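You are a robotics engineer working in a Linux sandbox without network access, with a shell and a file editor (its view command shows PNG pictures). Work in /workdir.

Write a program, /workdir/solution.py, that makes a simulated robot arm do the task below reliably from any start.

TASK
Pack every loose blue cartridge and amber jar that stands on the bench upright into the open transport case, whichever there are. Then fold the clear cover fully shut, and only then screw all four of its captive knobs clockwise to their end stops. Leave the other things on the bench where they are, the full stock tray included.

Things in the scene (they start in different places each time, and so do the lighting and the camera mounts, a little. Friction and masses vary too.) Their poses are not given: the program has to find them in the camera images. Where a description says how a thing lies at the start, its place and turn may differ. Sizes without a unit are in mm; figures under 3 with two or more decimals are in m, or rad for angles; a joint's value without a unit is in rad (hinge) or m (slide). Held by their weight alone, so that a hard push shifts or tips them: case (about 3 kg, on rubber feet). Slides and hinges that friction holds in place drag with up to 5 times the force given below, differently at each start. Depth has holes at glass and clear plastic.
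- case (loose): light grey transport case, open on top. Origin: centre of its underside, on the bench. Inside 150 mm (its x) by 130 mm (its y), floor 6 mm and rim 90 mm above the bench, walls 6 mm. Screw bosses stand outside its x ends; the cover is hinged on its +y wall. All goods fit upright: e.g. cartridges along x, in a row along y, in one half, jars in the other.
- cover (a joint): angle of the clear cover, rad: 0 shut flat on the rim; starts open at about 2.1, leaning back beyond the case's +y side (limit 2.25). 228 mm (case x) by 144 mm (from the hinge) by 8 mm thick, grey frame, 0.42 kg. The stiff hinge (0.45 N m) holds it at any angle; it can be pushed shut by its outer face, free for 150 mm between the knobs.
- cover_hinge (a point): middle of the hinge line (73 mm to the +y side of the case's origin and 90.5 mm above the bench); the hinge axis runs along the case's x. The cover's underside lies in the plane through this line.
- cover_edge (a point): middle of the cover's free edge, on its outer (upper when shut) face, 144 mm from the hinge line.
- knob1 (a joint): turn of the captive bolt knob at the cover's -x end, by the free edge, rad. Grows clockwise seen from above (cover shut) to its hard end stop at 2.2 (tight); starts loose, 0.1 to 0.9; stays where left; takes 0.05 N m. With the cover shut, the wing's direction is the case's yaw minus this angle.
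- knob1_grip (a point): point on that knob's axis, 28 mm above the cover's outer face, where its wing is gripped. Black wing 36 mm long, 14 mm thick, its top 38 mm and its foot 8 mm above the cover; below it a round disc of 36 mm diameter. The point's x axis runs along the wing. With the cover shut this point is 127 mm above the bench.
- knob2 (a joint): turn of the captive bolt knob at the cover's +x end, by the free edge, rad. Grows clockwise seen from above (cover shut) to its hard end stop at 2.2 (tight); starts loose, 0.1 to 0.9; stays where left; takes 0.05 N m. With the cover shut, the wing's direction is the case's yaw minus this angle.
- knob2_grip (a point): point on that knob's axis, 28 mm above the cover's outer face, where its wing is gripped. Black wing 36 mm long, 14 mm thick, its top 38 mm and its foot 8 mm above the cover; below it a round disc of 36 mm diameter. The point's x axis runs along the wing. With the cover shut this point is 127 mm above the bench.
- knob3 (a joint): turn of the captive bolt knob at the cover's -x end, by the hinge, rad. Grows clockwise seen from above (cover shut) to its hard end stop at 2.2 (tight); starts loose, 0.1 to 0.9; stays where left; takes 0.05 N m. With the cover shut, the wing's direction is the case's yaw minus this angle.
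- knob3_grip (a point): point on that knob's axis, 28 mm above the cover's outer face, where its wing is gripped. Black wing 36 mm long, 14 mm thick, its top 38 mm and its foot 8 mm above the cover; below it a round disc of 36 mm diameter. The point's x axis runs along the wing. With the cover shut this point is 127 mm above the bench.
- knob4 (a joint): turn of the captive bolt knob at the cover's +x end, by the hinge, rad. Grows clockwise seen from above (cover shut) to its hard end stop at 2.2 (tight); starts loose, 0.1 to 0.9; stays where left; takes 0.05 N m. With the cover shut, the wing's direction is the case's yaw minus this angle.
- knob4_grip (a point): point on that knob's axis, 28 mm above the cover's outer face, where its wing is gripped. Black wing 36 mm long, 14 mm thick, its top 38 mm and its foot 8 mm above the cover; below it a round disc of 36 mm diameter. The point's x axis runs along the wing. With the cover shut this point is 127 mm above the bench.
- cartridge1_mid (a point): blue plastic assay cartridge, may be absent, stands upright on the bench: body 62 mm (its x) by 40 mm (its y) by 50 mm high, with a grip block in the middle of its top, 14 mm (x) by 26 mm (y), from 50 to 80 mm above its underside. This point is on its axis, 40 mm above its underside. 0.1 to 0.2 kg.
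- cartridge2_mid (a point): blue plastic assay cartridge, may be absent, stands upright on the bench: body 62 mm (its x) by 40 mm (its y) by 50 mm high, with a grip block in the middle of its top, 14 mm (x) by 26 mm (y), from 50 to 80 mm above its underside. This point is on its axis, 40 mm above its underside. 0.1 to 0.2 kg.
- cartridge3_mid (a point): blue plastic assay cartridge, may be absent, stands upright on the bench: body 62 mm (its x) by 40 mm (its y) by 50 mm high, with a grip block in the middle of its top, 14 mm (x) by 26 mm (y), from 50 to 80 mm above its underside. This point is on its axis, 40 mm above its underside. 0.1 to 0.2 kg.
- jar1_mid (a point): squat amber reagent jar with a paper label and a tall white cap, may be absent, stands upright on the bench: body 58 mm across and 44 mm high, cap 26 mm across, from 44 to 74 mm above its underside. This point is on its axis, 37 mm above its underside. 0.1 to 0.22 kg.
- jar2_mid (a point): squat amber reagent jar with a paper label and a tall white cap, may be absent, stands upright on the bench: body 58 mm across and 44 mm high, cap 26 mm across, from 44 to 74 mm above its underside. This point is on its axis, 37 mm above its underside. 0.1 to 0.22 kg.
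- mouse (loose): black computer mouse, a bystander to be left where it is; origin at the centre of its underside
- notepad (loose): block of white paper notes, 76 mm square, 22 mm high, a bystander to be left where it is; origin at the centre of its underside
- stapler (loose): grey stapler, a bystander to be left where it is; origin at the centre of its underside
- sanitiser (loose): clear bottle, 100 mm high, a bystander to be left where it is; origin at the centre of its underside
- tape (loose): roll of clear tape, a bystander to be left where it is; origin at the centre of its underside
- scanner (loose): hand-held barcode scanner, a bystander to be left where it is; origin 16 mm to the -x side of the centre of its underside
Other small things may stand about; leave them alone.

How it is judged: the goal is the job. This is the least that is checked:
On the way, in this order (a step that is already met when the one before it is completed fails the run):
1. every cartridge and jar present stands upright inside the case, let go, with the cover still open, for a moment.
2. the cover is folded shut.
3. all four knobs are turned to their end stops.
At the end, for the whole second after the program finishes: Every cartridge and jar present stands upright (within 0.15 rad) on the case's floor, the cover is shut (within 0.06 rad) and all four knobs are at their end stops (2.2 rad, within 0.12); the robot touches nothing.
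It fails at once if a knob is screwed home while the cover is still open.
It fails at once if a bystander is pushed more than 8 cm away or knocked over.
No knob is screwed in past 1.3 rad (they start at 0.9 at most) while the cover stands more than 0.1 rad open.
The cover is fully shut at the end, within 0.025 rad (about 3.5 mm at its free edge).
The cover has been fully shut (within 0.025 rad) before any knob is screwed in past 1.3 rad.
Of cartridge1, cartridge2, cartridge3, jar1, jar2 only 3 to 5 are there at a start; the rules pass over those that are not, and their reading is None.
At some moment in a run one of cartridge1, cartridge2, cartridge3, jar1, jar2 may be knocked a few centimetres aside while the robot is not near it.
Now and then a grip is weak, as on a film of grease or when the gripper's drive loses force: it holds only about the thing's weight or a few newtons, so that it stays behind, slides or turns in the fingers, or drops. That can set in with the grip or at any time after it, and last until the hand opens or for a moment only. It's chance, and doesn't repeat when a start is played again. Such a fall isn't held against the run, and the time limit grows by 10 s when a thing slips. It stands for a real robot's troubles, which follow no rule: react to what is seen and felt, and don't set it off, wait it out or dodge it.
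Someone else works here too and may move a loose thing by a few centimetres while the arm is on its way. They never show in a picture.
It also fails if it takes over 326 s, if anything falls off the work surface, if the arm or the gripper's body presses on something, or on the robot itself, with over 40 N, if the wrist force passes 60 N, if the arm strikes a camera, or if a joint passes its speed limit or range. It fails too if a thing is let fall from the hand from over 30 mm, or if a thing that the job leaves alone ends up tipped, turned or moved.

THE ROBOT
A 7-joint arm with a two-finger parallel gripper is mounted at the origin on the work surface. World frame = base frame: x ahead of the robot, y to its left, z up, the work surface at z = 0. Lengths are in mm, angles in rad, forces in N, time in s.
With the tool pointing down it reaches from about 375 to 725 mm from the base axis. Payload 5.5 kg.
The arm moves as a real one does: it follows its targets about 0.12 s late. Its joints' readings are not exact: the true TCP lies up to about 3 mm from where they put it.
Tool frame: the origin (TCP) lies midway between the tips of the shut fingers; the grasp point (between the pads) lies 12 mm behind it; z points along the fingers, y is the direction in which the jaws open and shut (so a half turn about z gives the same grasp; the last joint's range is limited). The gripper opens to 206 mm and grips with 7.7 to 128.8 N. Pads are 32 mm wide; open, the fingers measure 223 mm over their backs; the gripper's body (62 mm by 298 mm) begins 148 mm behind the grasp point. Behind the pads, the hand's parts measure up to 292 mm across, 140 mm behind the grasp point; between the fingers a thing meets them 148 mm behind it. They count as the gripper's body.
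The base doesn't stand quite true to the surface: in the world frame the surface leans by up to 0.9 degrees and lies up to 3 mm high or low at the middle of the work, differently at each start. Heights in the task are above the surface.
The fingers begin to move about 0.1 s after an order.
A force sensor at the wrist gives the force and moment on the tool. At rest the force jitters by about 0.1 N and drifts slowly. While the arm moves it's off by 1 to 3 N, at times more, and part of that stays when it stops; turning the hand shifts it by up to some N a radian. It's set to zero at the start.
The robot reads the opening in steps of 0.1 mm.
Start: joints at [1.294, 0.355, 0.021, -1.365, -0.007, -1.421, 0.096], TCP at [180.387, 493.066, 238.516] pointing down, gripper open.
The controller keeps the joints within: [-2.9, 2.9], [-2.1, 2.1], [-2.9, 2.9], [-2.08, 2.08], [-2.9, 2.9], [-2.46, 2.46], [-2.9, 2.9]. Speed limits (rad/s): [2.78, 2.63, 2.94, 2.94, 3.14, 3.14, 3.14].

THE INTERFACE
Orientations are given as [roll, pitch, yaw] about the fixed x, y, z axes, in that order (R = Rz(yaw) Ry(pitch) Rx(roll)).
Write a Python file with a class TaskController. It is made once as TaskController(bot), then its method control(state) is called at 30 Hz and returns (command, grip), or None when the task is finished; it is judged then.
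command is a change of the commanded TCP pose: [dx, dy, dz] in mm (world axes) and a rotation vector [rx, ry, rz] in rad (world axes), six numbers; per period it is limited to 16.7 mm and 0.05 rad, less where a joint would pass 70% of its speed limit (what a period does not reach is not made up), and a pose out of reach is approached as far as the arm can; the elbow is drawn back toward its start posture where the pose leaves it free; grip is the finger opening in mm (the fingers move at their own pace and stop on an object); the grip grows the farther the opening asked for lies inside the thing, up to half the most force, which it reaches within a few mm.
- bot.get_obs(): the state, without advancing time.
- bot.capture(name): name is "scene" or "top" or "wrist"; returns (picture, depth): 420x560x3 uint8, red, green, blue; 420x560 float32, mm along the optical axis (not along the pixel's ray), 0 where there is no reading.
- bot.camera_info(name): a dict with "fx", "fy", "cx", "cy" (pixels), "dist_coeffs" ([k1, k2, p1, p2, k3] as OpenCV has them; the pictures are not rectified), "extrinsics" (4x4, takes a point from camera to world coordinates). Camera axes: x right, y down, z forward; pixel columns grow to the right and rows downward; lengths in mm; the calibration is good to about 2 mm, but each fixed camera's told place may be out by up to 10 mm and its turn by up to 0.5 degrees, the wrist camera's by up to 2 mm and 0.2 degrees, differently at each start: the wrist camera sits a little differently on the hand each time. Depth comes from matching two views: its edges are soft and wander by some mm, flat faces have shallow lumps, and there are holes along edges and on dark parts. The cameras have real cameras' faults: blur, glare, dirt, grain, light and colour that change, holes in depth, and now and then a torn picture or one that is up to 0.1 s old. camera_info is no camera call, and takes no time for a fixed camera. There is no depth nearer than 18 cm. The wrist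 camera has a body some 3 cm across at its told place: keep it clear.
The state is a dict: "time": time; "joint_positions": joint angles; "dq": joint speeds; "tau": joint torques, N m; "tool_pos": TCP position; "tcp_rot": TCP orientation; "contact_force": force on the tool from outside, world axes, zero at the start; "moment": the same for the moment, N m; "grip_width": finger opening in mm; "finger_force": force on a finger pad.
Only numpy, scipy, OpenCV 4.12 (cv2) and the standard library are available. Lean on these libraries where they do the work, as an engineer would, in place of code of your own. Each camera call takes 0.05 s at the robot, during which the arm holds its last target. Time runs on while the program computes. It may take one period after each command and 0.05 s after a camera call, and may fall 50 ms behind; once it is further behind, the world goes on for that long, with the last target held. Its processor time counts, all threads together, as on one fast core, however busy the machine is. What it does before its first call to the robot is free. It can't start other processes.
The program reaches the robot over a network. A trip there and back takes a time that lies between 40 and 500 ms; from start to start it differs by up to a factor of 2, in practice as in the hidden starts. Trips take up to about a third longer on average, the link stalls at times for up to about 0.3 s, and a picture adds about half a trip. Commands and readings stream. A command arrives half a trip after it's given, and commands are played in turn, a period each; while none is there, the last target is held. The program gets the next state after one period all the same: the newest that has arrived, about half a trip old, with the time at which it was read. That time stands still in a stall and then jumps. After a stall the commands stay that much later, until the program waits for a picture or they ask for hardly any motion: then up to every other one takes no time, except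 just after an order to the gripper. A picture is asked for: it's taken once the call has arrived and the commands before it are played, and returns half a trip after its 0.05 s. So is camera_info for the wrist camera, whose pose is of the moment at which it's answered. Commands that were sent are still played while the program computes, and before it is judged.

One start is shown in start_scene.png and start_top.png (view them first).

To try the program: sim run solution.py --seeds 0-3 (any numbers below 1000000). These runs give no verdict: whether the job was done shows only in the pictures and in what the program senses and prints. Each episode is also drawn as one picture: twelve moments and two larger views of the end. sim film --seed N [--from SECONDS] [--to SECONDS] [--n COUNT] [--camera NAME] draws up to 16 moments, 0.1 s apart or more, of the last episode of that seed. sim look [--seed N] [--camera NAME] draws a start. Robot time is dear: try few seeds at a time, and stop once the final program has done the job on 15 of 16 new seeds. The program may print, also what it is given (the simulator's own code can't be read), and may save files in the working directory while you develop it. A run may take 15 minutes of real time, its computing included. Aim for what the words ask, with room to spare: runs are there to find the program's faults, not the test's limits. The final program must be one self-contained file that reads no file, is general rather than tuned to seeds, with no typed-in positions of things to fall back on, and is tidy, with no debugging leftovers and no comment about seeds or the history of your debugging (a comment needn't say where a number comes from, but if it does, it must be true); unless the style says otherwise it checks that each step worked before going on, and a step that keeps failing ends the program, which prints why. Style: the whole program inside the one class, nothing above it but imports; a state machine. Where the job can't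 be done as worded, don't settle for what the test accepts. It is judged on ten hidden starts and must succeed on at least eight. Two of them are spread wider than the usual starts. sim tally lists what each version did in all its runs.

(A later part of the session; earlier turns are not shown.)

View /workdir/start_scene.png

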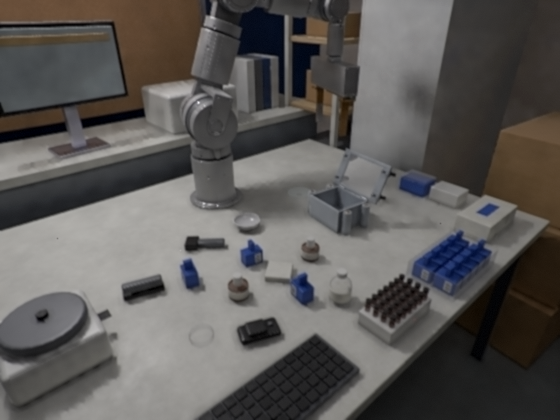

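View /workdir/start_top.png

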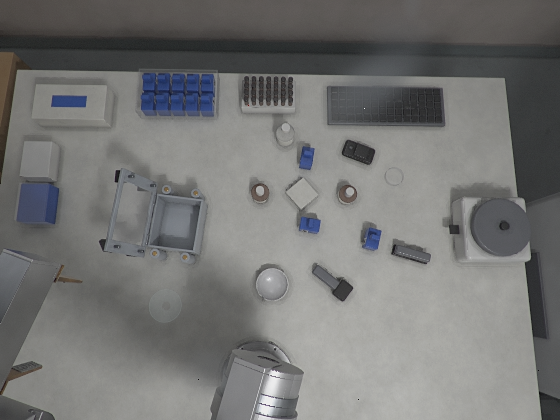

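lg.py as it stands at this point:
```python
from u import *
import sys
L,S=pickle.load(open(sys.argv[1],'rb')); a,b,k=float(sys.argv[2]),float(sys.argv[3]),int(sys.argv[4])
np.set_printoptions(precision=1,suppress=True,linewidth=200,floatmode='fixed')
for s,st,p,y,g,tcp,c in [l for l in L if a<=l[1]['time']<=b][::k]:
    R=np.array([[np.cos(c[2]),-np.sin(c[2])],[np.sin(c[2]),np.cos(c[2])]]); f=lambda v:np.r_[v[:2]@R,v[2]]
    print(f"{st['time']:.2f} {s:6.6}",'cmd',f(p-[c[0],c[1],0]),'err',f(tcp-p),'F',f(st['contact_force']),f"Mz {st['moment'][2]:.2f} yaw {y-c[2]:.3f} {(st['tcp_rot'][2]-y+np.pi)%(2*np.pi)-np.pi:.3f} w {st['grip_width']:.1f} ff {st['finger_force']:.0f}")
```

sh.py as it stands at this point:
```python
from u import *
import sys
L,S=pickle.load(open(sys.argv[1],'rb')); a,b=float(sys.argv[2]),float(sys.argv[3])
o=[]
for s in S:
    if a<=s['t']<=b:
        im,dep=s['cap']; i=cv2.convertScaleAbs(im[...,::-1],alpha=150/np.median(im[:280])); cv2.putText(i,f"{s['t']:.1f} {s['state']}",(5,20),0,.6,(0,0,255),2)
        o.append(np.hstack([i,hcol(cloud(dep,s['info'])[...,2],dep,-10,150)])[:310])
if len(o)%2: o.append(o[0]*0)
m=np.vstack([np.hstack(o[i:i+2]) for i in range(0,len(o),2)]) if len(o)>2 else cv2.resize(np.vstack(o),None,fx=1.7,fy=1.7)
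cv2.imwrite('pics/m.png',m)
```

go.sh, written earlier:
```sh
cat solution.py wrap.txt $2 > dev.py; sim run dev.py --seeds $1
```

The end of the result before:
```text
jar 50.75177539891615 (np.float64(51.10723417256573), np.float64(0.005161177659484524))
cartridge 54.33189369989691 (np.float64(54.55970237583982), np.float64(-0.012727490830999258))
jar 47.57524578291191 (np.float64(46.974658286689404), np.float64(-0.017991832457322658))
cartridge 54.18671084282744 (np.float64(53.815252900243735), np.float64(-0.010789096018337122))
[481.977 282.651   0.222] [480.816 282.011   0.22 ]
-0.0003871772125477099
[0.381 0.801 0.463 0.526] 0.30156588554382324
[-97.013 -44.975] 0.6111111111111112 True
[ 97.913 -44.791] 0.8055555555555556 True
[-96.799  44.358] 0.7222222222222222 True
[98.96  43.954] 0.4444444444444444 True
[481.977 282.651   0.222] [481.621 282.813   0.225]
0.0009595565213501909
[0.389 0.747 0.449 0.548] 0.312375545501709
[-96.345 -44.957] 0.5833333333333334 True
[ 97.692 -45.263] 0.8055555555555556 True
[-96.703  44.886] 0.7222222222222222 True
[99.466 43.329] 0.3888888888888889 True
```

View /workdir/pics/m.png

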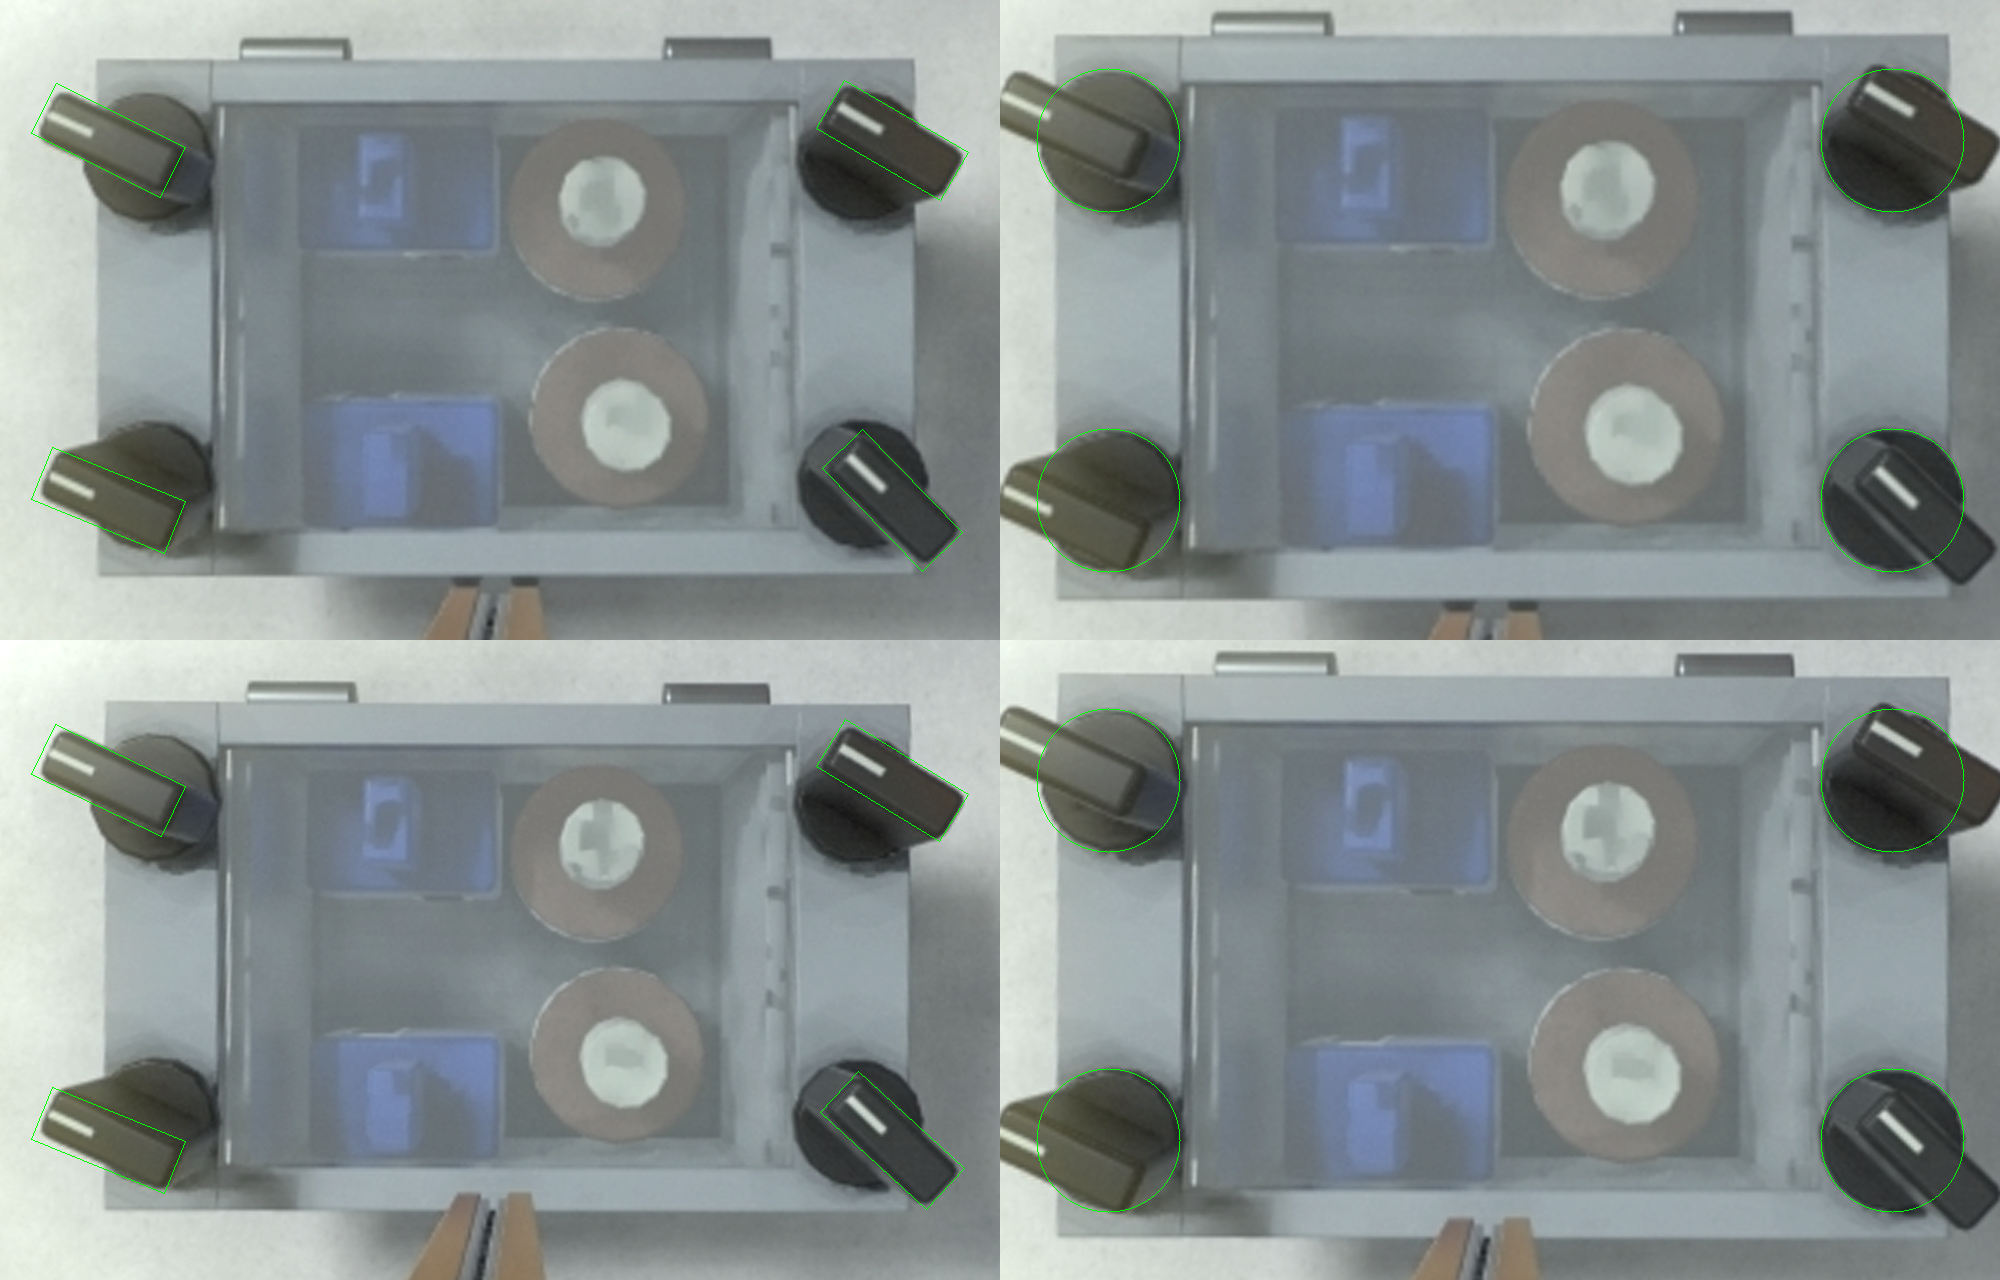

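```bash
cd /workdir; python3 - <<'E'
s=open('wrap.txt').read()
s=s.replace("            print(round(st['time'],1),s.state","            if s.last=='check_cover' and s.wings: print('   wings',np.array(s.wings),'gap',round(s.cover_angle,4),s.case)\n            print(round(st['time'],1),s.state")
s=s.replace("            c=next(","""            pk={}
            for l in s.log: pk[l[0]]=max(pk.get(l[0],0),round(float(np.linalg.norm(l[1]['contact_force']))))
            print('\\n peaks',pk,'Mz',round(max(abs(l[1]['moment'][2]) for l in s.log),2),'q7',round(max(abs(l[1]['joint_positions'][6]) for l in s.log),2),end='')
            c=next(""")
open('wrap.txt','w').write(s)
E
sh go.sh 2
```

```text
seed 2: ran (168.07 s, 2.25 s of it while the program computed)
  peaks (forces smoothed over 0.04 s; joint_speed as a share of its limit): {'wrist_N': 45.29, 'joint_speed': 0.41}; upsets: ['cartridge1 was moved 19 mm at 13.6 s', 'jar1 knocked at 62.1 s']
  printed:
    0.0 calibrate;    shift [-0.23 -1.62 -0.31] [-9.35 -5.58]
    8.8 inspect;    packed [] case [541.71  32.58  -0.21] cov 2.09
    12.8 pick; 20.4 carry; 22.2 place; 29.9 inspect;    packed [('c', [-34.6, 41.2], 0.01, 6.2, 0.67)] case [541.29  32.73  -0.21] cov 2.09
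    31.1 pick; 39.8 carry; 42.3 place; 50.5 inspect;    packed [('c', [-34.5, 41.0], -0.01, 6.3, 0.62), ('c', [-34.1, -43.1], -0.0, 6.4, 0.85)] case [541.21  32.2   -0.21] cov 2.09
    52.2 pick; 62.1 carry; 65.1 place; 73.4 inspect;    packed [('c', [-34.5, 42.4], -0.03, 6.3, 0.54), ('c', [-34.4, 0.6], -0.0, 6.1, 0.9), ('c', [-34.1, -43.2], -0.0, 6.4, 0.73)] case [540.74  33.16  -0.21] cov 2.1
    74.7 pick; 77.5 inspect;    packed [('c', [-34.8, 42.1], -0.01, 6.3, 0.33), ('c', [-34.4, 0.6], 0.0, 6.3, 0.88), ('c', [-34.2, -43.2], -0.0, 6.2, 0.79)] case [541.18  33.64  -0.21] cov 2.1
    79.8 recheck; [ 82.5 s] something is still on the bench; trying again
    82.5 pick; 86.3 inspect;    packed [('c', [-34.5, 42.7], -0.03, 6.2, 0.52), ('c', [-34.4, 0.7], 0.0, 6.3, 0.94), ('c', [-34.2, -43.0], -0.0, 6.3, 0.69)] case [541.08  32.65  -0.21] cov 2.1
    89.0 recheck; 91.8 inspect;    packed [('c', [-34.4, 42.7], -0.02, 6.3, 0.44), ('c', [-34.4, 0.7], 0.0, 6.2, 0.94), ('c', [-34.2, -43.1], 0.0, 6.2, 0.71)] case [541.31  32.66  -0.21] cov 2.1
    94.9 close; 109.1 check_cover;    wings [-0.04 -0.07 -0.08 -0.12] gap 0.0003 [553.22  29.65  -0.21]
    110.2 turn; [113.1 s] a knob is not where it was seen; trying again
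    113.1 check_cover;    wings [0.69 0.24 0.13 0.33] gap 0.0002 [540.64  34.24  -0.21]
    115.5 turn; 161.9 check_cover; [166.2 s] done: 3 things packed, cover shut, all knobs at their stops
       wings [2.24 2.16 2.19 2.15] gap 0.0004 [540.27  30.77  -0.22]
    166.2 done; 
     peaks {'calibrate': 3, 'inspect': 3, 'pick': 49, 'carry': 3, 'place': 32, 'recheck': 3, 'close': 21, 'check_cover': 3, 'turn': 47, 'done': 0} Mz 0.97 q7 2.58
     data/run_20497_550_40.pkl
seed 2 drawn, picture: /workdir/pics/film_15_2.png
1 run
```

```bash
cd /workdir; f=data/run_20497*; python3 lg.py $f 56.5 62.2 4; echo; python3 lg.py $f 119 127.5 4; python3 sh.py $f 75 78; cp pics/m.png pics/m2.png;  python3 sh.py $f 108 116
```

View /workdir/pics/m2.png

View /workdir/pics/m.png

```text
56.52 pick   cmd [  35.3 -301.8  122.5] err [-6.4 -4.1  4.7] F [ 0.2 -0.7  0.0] Mz -0.01 yaw 0.352 0.216 w 30.0 ff 0
56.66 pick   cmd [  36.6 -299.7  120.7] err [-6.4 -4.1  4.6] F [-0.8 -0.6 -0.5] Mz -0.00 yaw 0.195 0.215 w 30.0 ff 0
56.79 pick   cmd [  37.8 -297.5  118.9] err [-6.4 -4.1  4.6] F [-0.6 -1.3  0.0] Mz -0.02 yaw 0.038 0.215 w 30.0 ff 0
56.92 pick   cmd [  39.1 -295.4  117.1] err [-6.5 -4.1  4.5] F [-0.8 -1.0 -0.3] Mz -0.02 yaw -0.120 0.215 w 30.0 ff 0
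57.06 pick   cmd [  40.3 -293.2  115.4] err [-6.5 -4.0  4.5] F [-0.9 -1.3  0.5] Mz -0.01 yaw -0.277 0.215 w 30.0 ff 0
57.19 pick   cmd [  41.6 -291.1  113.6] err [-6.5 -4.0  4.5] F [-0.9 -1.2 -1.1] Mz -0.01 yaw -0.435 0.215 w 30.0 ff 0
57.33 pick   cmd [  42.8 -289.0  111.8] err [-6.5 -4.0  4.4] F [-0.8 -1.3  0.2] Mz -0.00 yaw -0.591 0.214 w 30.0 ff 0
57.46 pick   cmd [  43.8 -287.3  110.4] err [-6.3 -3.5  4.0] F [-1.0 -0.1  0.1] Mz -0.01 yaw -0.715 0.181 w 30.0 ff 0
57.59 pick   cmd [  44.1 -286.8  110.0] err [-5.4 -2.2  2.7] F [-1.3 -0.3 -0.0] Mz -0.03 yaw -0.749 0.077 w 30.0 ff 0
57.73 pick   cmd [  44.1 -286.8  110.0] err [-4.6 -1.8  2.1] F [-2.4 -0.4  0.1] Mz -0.02 yaw -0.749 0.010 w 30.0 ff 0
57.86 pick   cmd [  44.1 -286.8  110.0] err [-1.4  0.6  0.7] F [-2.0 -0.5  0.3] Mz -0.00 yaw -0.749 0.000 w 30.0 ff 0
57.99 pick   cmd [  44.1 -286.8  110.0] err [ 0.4  2.1 -0.4] F [-1.9 -0.6 -0.1] Mz -0.00 yaw -0.749 0.003 w 30.0 ff 0
58.12 pick   cmd [  44.1 -286.8  110.0] err [-0.3  1.1 -0.1] F [-2.1 -0.2 -0.2] Mz -0.03 yaw -0.749 0.001 w 30.0 ff 0
58.26 pick   cmd [  44.1 -286.8  110.0] err [-0.2  0.3  0.4] F [-1.9 -0.6 -0.2] Mz -0.01 yaw -0.749 -0.000 w 30.0 ff 0
58.39 pick   cmd [  44.1 -286.8  109.8] err [0.1 0.4 0.7] F [-1.8 -0.7 -0.1] Mz -0.01 yaw -0.749 -0.000 w 30.0 ff 0
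58.52 pick   cmd [  44.1 -286.8  106.7] err [0.1 0.4 3.7] F [-1.9 -0.6  0.1] Mz -0.00 yaw -0.749 -0.000 w 30.0 ff 0
58.66 pick   cmd [  44.1 -286.8  101.3] err [0.6 0.2 7.5] F [-1.9  0.0  0.6] Mz -0.02 yaw -0.749 0.000 w 30.0 ff 0
58.79 pick   cmd [  44.1 -286.8   96.0] err [0.3 0.1 8.2] F [-2.2 -0.2  0.3] Mz -0.03 yaw -0.749 -0.000 w 30.0 ff 0
58.92 pick   cmd [  44.1 -286.8   90.7] err [-0.3  0.1  8.3] F [-2.2 -0.4 -0.5] Mz -0.02 yaw -0.749 -0.000 w 30.0 ff 0
59.06 pick   cmd [  44.1 -286.8   85.3] err [0.2 0.0 9.3] F [-1.4 -0.2 -0.2] Mz -0.01 yaw -0.749 -0.000 w 30.0 ff 0
59.19 pick   cmd [  44.1 -286.8   82.1] err [ 0.9 -0.1  8.0] F [-1.7 -0.1 -0.1] Mz -0.02 yaw -0.749 -0.000 w 30.0 ff 0
59.33 pick   cmd [  44.1 -286.8   80.1] err [-0.0  0.0  4.4] F [-1.7 -0.6 -0.3] Mz -0.01 yaw -0.749 -0.000 w 30.0 ff 0
59.46 pick   cmd [  44.1 -286.8   78.1] err [-0.8  0.1  3.2] F [-1.3 -0.6 -0.0] Mz -0.00 yaw -0.749 -0.000 w 30.0 ff 0
59.59 pick   cmd [  44.1 -286.8   76.1] err [-0.5 -0.0  3.0] F [-1.5 -0.8  0.2] Mz -0.01 yaw -0.749 -0.000 w 30.0 ff 0
59.73 pick   cmd [  44.1 -286.8   73.9] err [-0.2 -0.0  3.2] F [-1.8 -0.6  0.0] Mz -0.02 yaw -0.749 -0.000 w 30.0 ff 0
59.86 pick   cmd [  44.1 -286.8   69.5] err [-0.1 -0.0  5.5] F [-1.6 -0.5  0.4] Mz -0.01 yaw -0.749 -0.000 w 30.0 ff 0
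59.99 pick   cmd [  44.1 -286.8   64.8] err [ 0.5 -0.1  7.4] F [-1.6 -0.8 -0.1] Mz -0.01 yaw -0.749 -0.000 w 30.0 ff 0
60.12 pick   cmd [  44.1 -286.8   60.1] err [ 0.2 -0.0  7.4] F [-2.2 -0.3  0.1] Mz -0.00 yaw -0.749 -0.000 w 30.0 ff 0
60.26 pick   cmd [  44.1 -286.8   55.7] err [-0.3  0.1  6.6] F [-1.9 -1.1 -0.4] Mz -0.01 yaw -0.749 -0.000 w 30.0 ff 0
60.39 pick   cmd [  44.1 -286.8   54.6] err [-0.4  0.1  2.9] F [-1.4 -0.4 -0.0] Mz -0.00 yaw -0.749 -0.000 w 30.0 ff 0
60.52 pick   cmd [  44.1 -286.8   54.6] err [-0.7  0.1 -0.0] F [-1.8 -0.3 -0.0] Mz -0.01 yaw -0.749 -0.000 w 30.0 ff 0
60.66 pick   cmd [  44.1 -286.8   54.6] err [-0.6  0.0 -0.8] F [-1.8 -0.5  0.1] Mz -0.01 yaw -0.749 -0.000 w 30.0 ff 0
60.79 pick   cmd [  44.1 -286.8   54.6] err [-0.9  0.1 -1.7] F [-1.4 -0.6 -0.2] Mz -0.01 yaw -0.749 -0.000 w 17.8 ff 0
60.92 pick   cmd [  44.1 -286.8   54.6] err [-1.1  0.1 -1.9] F [-1.4 -0.8 -1.1] Mz -0.01 yaw -0.749 -0.000 w 13.8 ff 55
61.06 pick   cmd [  44.1 -286.8   56.3] err [-0.9  0.1 -2.5] F [-1.9 -0.9 -1.5] Mz -0.01 yaw -0.749 -0.000 w 13.8 ff 55
61.19 pick   cmd [  44.1 -286.8   69.6] err [ -0.1   0.1 -14.6] F [-1.7 -0.9 -1.5] Mz -0.00 yaw -0.749 -0.000 w 13.8 ff 55
61.33 pick   cmd [  44.1 -286.8   89.3] err [ -2.3   0.6 -28.3] F [-2.3 -0.5 -3.7] Mz -0.01 yaw -0.749 -0.000 w 13.8 ff 55
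61.46 pick   cmd [  44.1 -286.8  109.1] err [ -2.3   0.7 -28.7] F [-1.7 -0.9 -1.9] Mz -0.01 yaw -0.749 -0.000 w 13.8 ff 55
61.59 pick   cmd [  44.1 -286.8  128.9] err [  0.9   0.1 -26.2] F [-1.2 -0.9 -0.9] Mz -0.01 yaw -0.749 -0.000 w 13.8 ff 55
61.73 pick   cmd [  44.1 -286.8  148.7] err [  0.5   0.2 -26.3] F [-2.0 -0.3 -1.2] Mz 0.00 yaw -0.749 -0.000 w 13.8 ff 55
61.86 pick   cmd [  44.1 -286.8  166.9] err [  0.3   0.3 -25.0] F [-1.8 -0.1 -0.8] Mz -0.03 yaw -0.749 -0.000 w 13.8 ff 55
61.99 pick   cmd [  44.1 -286.8  173.4] err [  0.7   0.2 -12.0] F [-1.8 -0.7 -1.0] Mz -0.01 yaw -0.749 -0.000 w 13.8 ff 55
62.12 carry  cmd [  43.8 -285.8  173.5] err [ 2.7 -1.1  0.8] F [-1.2 -0.7  0.4] Mz -0.01 yaw -0.741 -0.008 w 13.8 ff 55

119.01 turn   cmd [-98.0 -47.3 158.5] err [-1.2  0.4  1.2] F [-0.4  0.7 -0.0] Mz 0.02 yaw 2.476 0.001 w 30.0 ff 0
119.14 turn   cmd [-98.0 -47.3 158.5] err [-0.1 -0.7  1.4] F [-0.1  1.2 -0.2] Mz 0.01 yaw 2.476 -0.004 w 30.0 ff 0
119.28 turn   cmd [-98.0 -47.3 158.5] err [ 0.5 -0.3  0.9] F [ 0.4  1.0 -0.0] Mz 0.01 yaw 2.476 -0.003 w 30.0 ff 0
119.41 turn   cmd [-98.0 -47.3 158.5] err [0.3 0.2 0.4] F [-0.2  1.1 -0.3] Mz 0.01 yaw 2.476 -0.001 w 30.0 ff 0
119.54 turn   cmd [-98.0 -47.3 158.3] err [0.3 0.4 0.6] F [-0.1  0.9 -0.2] Mz 0.01 yaw 2.476 -0.001 w 30.0 ff 0
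119.67 turn   cmd [-98.0 -47.3 155.3] err [0.4 0.5 3.6] F [-0.1  0.9  0.4] Mz 0.02 yaw 2.476 -0.000 w 30.0 ff 0
119.81 turn   cmd [-98.0 -47.3 151.3] err [0.9 0.6 6.7] F [-0.3  0.8 -0.1] Mz 0.01 yaw 2.476 -0.000 w 30.0 ff 0
119.94 turn   cmd [-98.0 -47.3 147.3] err [3.1 1.2 7.8] F [0.4 1.0 0.4] Mz 0.02 yaw 2.476 -0.000 w 30.0 ff 0
120.08 turn   cmd [-98.0 -47.3 143.3] err [0.4 0.2 6.4] F [-0.4  0.6 -0.3] Mz 0.01 yaw 2.476 -0.000 w 30.0 ff 0
120.21 turn   cmd [-98.0 -47.3 139.5] err [-1.4 -0.5  5.5] F [-0.8  0.4 -0.3] Mz 0.01 yaw 2.476 -0.000 w 30.0 ff 0
120.34 turn   cmd [-98.0 -47.3 138.1] err [-1.2 -0.5  3.2] F [-0.2  0.8  0.2] Mz 0.03 yaw 2.476 -0.000 w 30.0 ff 0
120.47 turn   cmd [-98.0 -47.3 136.2] err [-0.8 -0.3  2.8] F [-0.4  0.9 -0.2] Mz 0.02 yaw 2.476 0.000 w 30.0 ff 0
120.61 turn   cmd [-98.0 -47.3 134.4] err [0.2 0.1 3.2] F [-0.3  0.9 -0.0] Mz 0.00 yaw 2.476 0.000 w 30.0 ff 0
120.74 turn   cmd [-98.0 -47.3 132.5] err [0.2 0.0 3.1] F [ 0.0  1.0 -0.1] Mz 0.01 yaw 2.476 -0.000 w 30.0 ff 0
120.88 turn   cmd [-98.0 -47.3 130.8] err [-0.2 -0.1  2.8] F [-0.2  1.3 -0.3] Mz 0.01 yaw 2.476 -0.000 w 30.0 ff 0
121.01 turn   cmd [-98.0 -47.3 126.9] err [-0.3 -0.1  4.9] F [-0.4  1.1 -0.1] Mz 0.01 yaw 2.476 -0.000 w 30.0 ff 0
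121.14 turn   cmd [-98.0 -47.3 122.9] err [0.4 0.1 6.2] F [-0.1  1.4 -0.1] Mz 0.02 yaw 2.476 0.000 w 30.0 ff 0
121.28 turn   cmd [-98.0 -47.3 118.9] err [-0.1 -0.0  5.8] F [ 0.2  0.9 -0.2] Mz 0.00 yaw 2.476 -0.000 w 30.0 ff 0
121.41 turn   cmd [-98.0 -47.3 115.1] err [-0.5 -0.2  5.4] F [-0.7  1.1  0.1] Mz 0.02 yaw 2.476 -0.000 w 30.0 ff 0
121.54 turn   cmd [-98.0 -47.3 114.5] err [-0.2 -0.1  2.2] F [-0.6  0.4 -0.1] Mz 0.02 yaw 2.476 -0.000 w 30.0 ff 0
121.67 turn   cmd [-98.0 -47.3 114.5] err [-0.6 -0.2 -0.0] F [-0.5  0.9 -0.2] Mz 0.01 yaw 2.476 -0.000 w 30.0 ff 0
121.81 turn   cmd [-98.0 -47.3 114.5] err [-0.8 -0.3 -0.1] F [-0.2  1.3  0.1] Mz 0.03 yaw 2.476 -0.000 w 30.0 ff 0
121.94 turn   cmd [-98.0 -47.3 114.5] err [-1.1 -0.4  0.0] F [-0.6  1.0  0.3] Mz -0.00 yaw 2.476 -0.000 w 17.8 ff 1
122.08 turn   cmd [-98.0 -47.3 114.5] err [-0.3  0.5 -0.1] F [5.9 6.0 4.9] Mz -0.11 yaw 2.476 0.000 w 13.8 ff 56
122.21 turn   cmd [-98.0 -47.3 114.5] err [-0.3  0.5 -0.1] F [4.5 5.6 4.7] Mz -0.09 yaw 2.456 0.020 w 13.8 ff 56
122.34 turn   cmd [-98.0 -47.3 114.5] err [-0.3  0.5 -0.1] F [4.4 5.1 5.6] Mz 0.10 yaw 2.382 0.086 w 13.8 ff 56
122.47 turn   cmd [-98.0 -47.3 114.5] err [-0.2  0.5 -0.1] F [3.3 5.1 6.7] Mz 0.12 yaw 2.266 0.147 w 13.8 ff 56
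122.61 turn   cmd [-98.0 -47.3 114.5] err [-0.1  0.6 -0.1] F [0.6 5.5 9.4] Mz 0.12 yaw 2.146 0.165 w 13.8 ff 56
122.74 turn   cmd [-98.0 -47.3 114.5] err [ 0.0  0.7 -0.2] F [-3.3  4.6 13.8] Mz 0.13 yaw 2.026 0.167 w 13.8 ff 56
122.88 turn   cmd [-98.0 -47.3 114.5] err [ 0.1  0.7 -0.2] F [-4.9  3.9 16.6] Mz 0.15 yaw 1.906 0.167 w 13.8 ff 56
123.01 turn   cmd [-98.0 -47.3 114.5] err [ 0.3  0.8 -0.3] F [-7.2  4.0 19.7] Mz 0.15 yaw 1.786 0.167 w 13.8 ff 56
123.14 turn   cmd [-98.0 -47.3 114.5] err [ 0.4  0.8 -0.2] F [-6.3  4.2 18.5] Mz 0.15 yaw 1.666 0.167 w 13.8 ff 56
123.28 turn   cmd [-98.0 -47.3 114.5] err [ 0.5  0.8 -0.2] F [-5.7  3.3 17.9] Mz 0.13 yaw 1.546 0.167 w 13.8 ff 56
123.41 turn   cmd [-98.0 -47.3 114.5] err [ 0.5  0.9 -0.2] F [-4.0  4.4 17.0] Mz 0.13 yaw 1.426 0.167 w 13.8 ff 56
123.54 turn   cmd [-98.0 -47.3 114.5] err [ 0.6  0.9 -0.2] F [-4.4  3.8 16.4] Mz 0.13 yaw 1.306 0.167 w 13.8 ff 56
123.67 turn   cmd [-98.0 -47.3 114.5] err [ 0.7  0.9 -0.2] F [-3.0  3.7 15.1] Mz 0.13 yaw 1.187 0.166 w 13.8 ff 56
123.81 turn   cmd [-98.0 -47.3 114.5] err [ 0.8  0.8 -0.2] F [-2.8  3.3 14.3] Mz 0.12 yaw 1.099 0.135 w 13.8 ff 56
123.94 turn   cmd [-98.0 -47.3 114.5] err [ 0.9  0.8 -0.2] F [-2.9  3.7 13.8] Mz 0.12 yaw 1.042 0.093 w 13.8 ff 56
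124.08 turn   cmd [-98.0 -47.3 114.5] err [ 1.0  0.8 -0.2] F [-2.7  3.3 14.6] Mz 0.11 yaw 1.004 0.062 w 13.8 ff 56
124.21 turn   cmd [-98.0 -47.3 114.5] err [ 1.0  0.8 -0.2] F [-1.2  3.0 13.8] Mz 0.12 yaw 0.979 0.042 w 13.8 ff 56
124.34 turn   cmd [-98.0 -47.3 114.5] err [ 1.0  0.8 -0.2] F [-0.4  3.0 13.1] Mz 0.12 yaw 0.959 0.031 w 13.8 ff 56
124.47 turn   cmd [-98.0 -47.3 114.5] err [ 1.0  0.8 -0.2] F [ 0.2  0.9 13.6] Mz 0.10 yaw 0.939 0.028 w 13.8 ff 56
124.61 turn   cmd [-98.0 -47.3 114.5] err [ 1.1  0.9 -0.3] F [-4.8 -5.6 24.1] Mz 0.22 yaw 0.919 0.027 w 13.8 ff 56
124.74 turn   cmd [-98.0 -47.3 114.5] err [ 1.1  0.9 -0.5] F [-7.3 -5.1 35.5] Mz 0.80 yaw 0.942 -0.011 w 13.8 ff 56
124.88 turn   cmd [-98.0 -47.3 114.5] err [ 0.9  1.8 -0.9] F [-0.3 -0.3 -0.2] Mz -0.01 yaw 0.942 -0.005 w 20.7 ff 0
125.01 turn   cmd [-98.0 -47.3 114.5] err [-0.2  1.7 -1.6] F [-0.4 -0.9 -0.5] Mz -0.02 yaw 0.942 -0.000 w 27.5 ff 0
125.14 turn   cmd [-98.0 -47.3 114.5] err [-0.0  1.0 -0.7] F [-0.1 -0.8  0.0] Mz -0.03 yaw 0.942 0.001 w 27.9 ff 0
125.28 turn   cmd [-98.0 -47.3 116.7] err [ 0.6  0.5 -2.0] F [-0.0 -1.1 -0.0] Mz -0.01 yaw 0.942 0.000 w 27.9 ff 0
125.41 turn   cmd [-98.0 -47.3 122.5] err [-0.5  0.1 -7.2] F [-0.2 -0.4 -0.3] Mz -0.02 yaw 0.942 -0.001 w 27.9 ff 0
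125.54 turn   cmd [-98.0 -47.3 130.5] err [ -3.1  -0.5 -12.1] F [-1.4 -0.6 -1.2] Mz -0.01 yaw 0.942 -0.001 w 27.9 ff 0
125.67 turn   cmd [-98.0 -47.3 137.8] err [ -0.7   0.2 -10.7] F [-0.2 -0.5 -0.9] Mz 0.00 yaw 0.942 -0.000 w 27.9 ff 0
125.81 turn   cmd [-98.0 -47.3 140.3] err [ 2.3  1.1 -3.9] F [ 0.3 -0.7  0.3] Mz -0.01 yaw 0.942 0.000 w 27.9 ff 0
125.94 turn   cmd [-98.0 -47.3 149.1] err [ 2.9  1.2 -8.1] F [-0.1 -0.6 -0.3] Mz -0.01 yaw 0.942 0.000 w 27.9 ff 0
126.08 turn   cmd [-98.0 -47.3 157.9] err [ -1.0  -0.1 -13.4] F [-0.9 -1.0 -1.8] Mz -0.01 yaw 0.942 -0.001 w 27.9 ff 0
126.21 turn   cmd [-97.9 -47.2 158.5] err [-0.3  0.1 -3.1] F [-0.9 -1.0  1.3] Mz -0.01 yaw 0.944 -0.003 w 27.9 ff 0
126.34 turn   cmd [-96.5 -44.9 158.5] err [ 1.4 -1.0  2.4] F [-0.7 -0.8 -0.8] Mz -0.00 yaw 1.000 -0.057 w 28.8 ff 0
126.47 turn   cmd [-92.8 -39.1 158.5] err [-2.0 -6.0  2.1] F [ 0.1 -1.2 -0.6] Mz -0.03 yaw 1.141 -0.165 w 30.0 ff 0
126.61 turn   cmd [-88.6 -32.5 158.5] err [-5.5 -8.8  1.1] F [-0.1 -0.4 -0.6] Mz -0.00 yaw 1.300 -0.213 w 30.0 ff 0
126.74 turn   cmd [-84.4 -26.0 158.5] err [-6.9 -8.9  0.9] F [-0.2  0.4 -1.1] Mz 0.01 yaw 1.459 -0.219 w 30.0 ff 0
126.88 turn   cmd [-80.2 -19.4 158.5] err [-5.9 -8.6  2.4] F [0.0 0.2 0.3] Mz -0.00 yaw 1.619 -0.220 w 30.0 ff 0
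127.01 turn   cmd [-76.0 -12.9 158.5] err [-5.6 -8.6  2.9] F [ 0.3  0.6 -0.4] Mz 0.00 yaw 1.778 -0.220 w 30.0 ff 0
127.14 turn   cmd [-71.8  -6.3 158.5] err [-5.7 -8.7  2.8] F [ 0.4  0.5 -0.2] Mz -0.00 yaw 1.937 -0.220 w 30.0 ff 0
127.28 turn   cmd [-67.6   0.2 158.5] err [-5.7 -8.7  2.8] F [-0.0  0.2  0.8] Mz 0.01 yaw 2.097 -0.220 w 30.0 ff 0
127.41 turn   cmd [-63.4   6.8 158.5] err [-5.7 -8.7  2.9] F [-0.4  0.8  0.0] Mz 0.01 yaw 2.256 -0.220 w 30.0 ff 0
```

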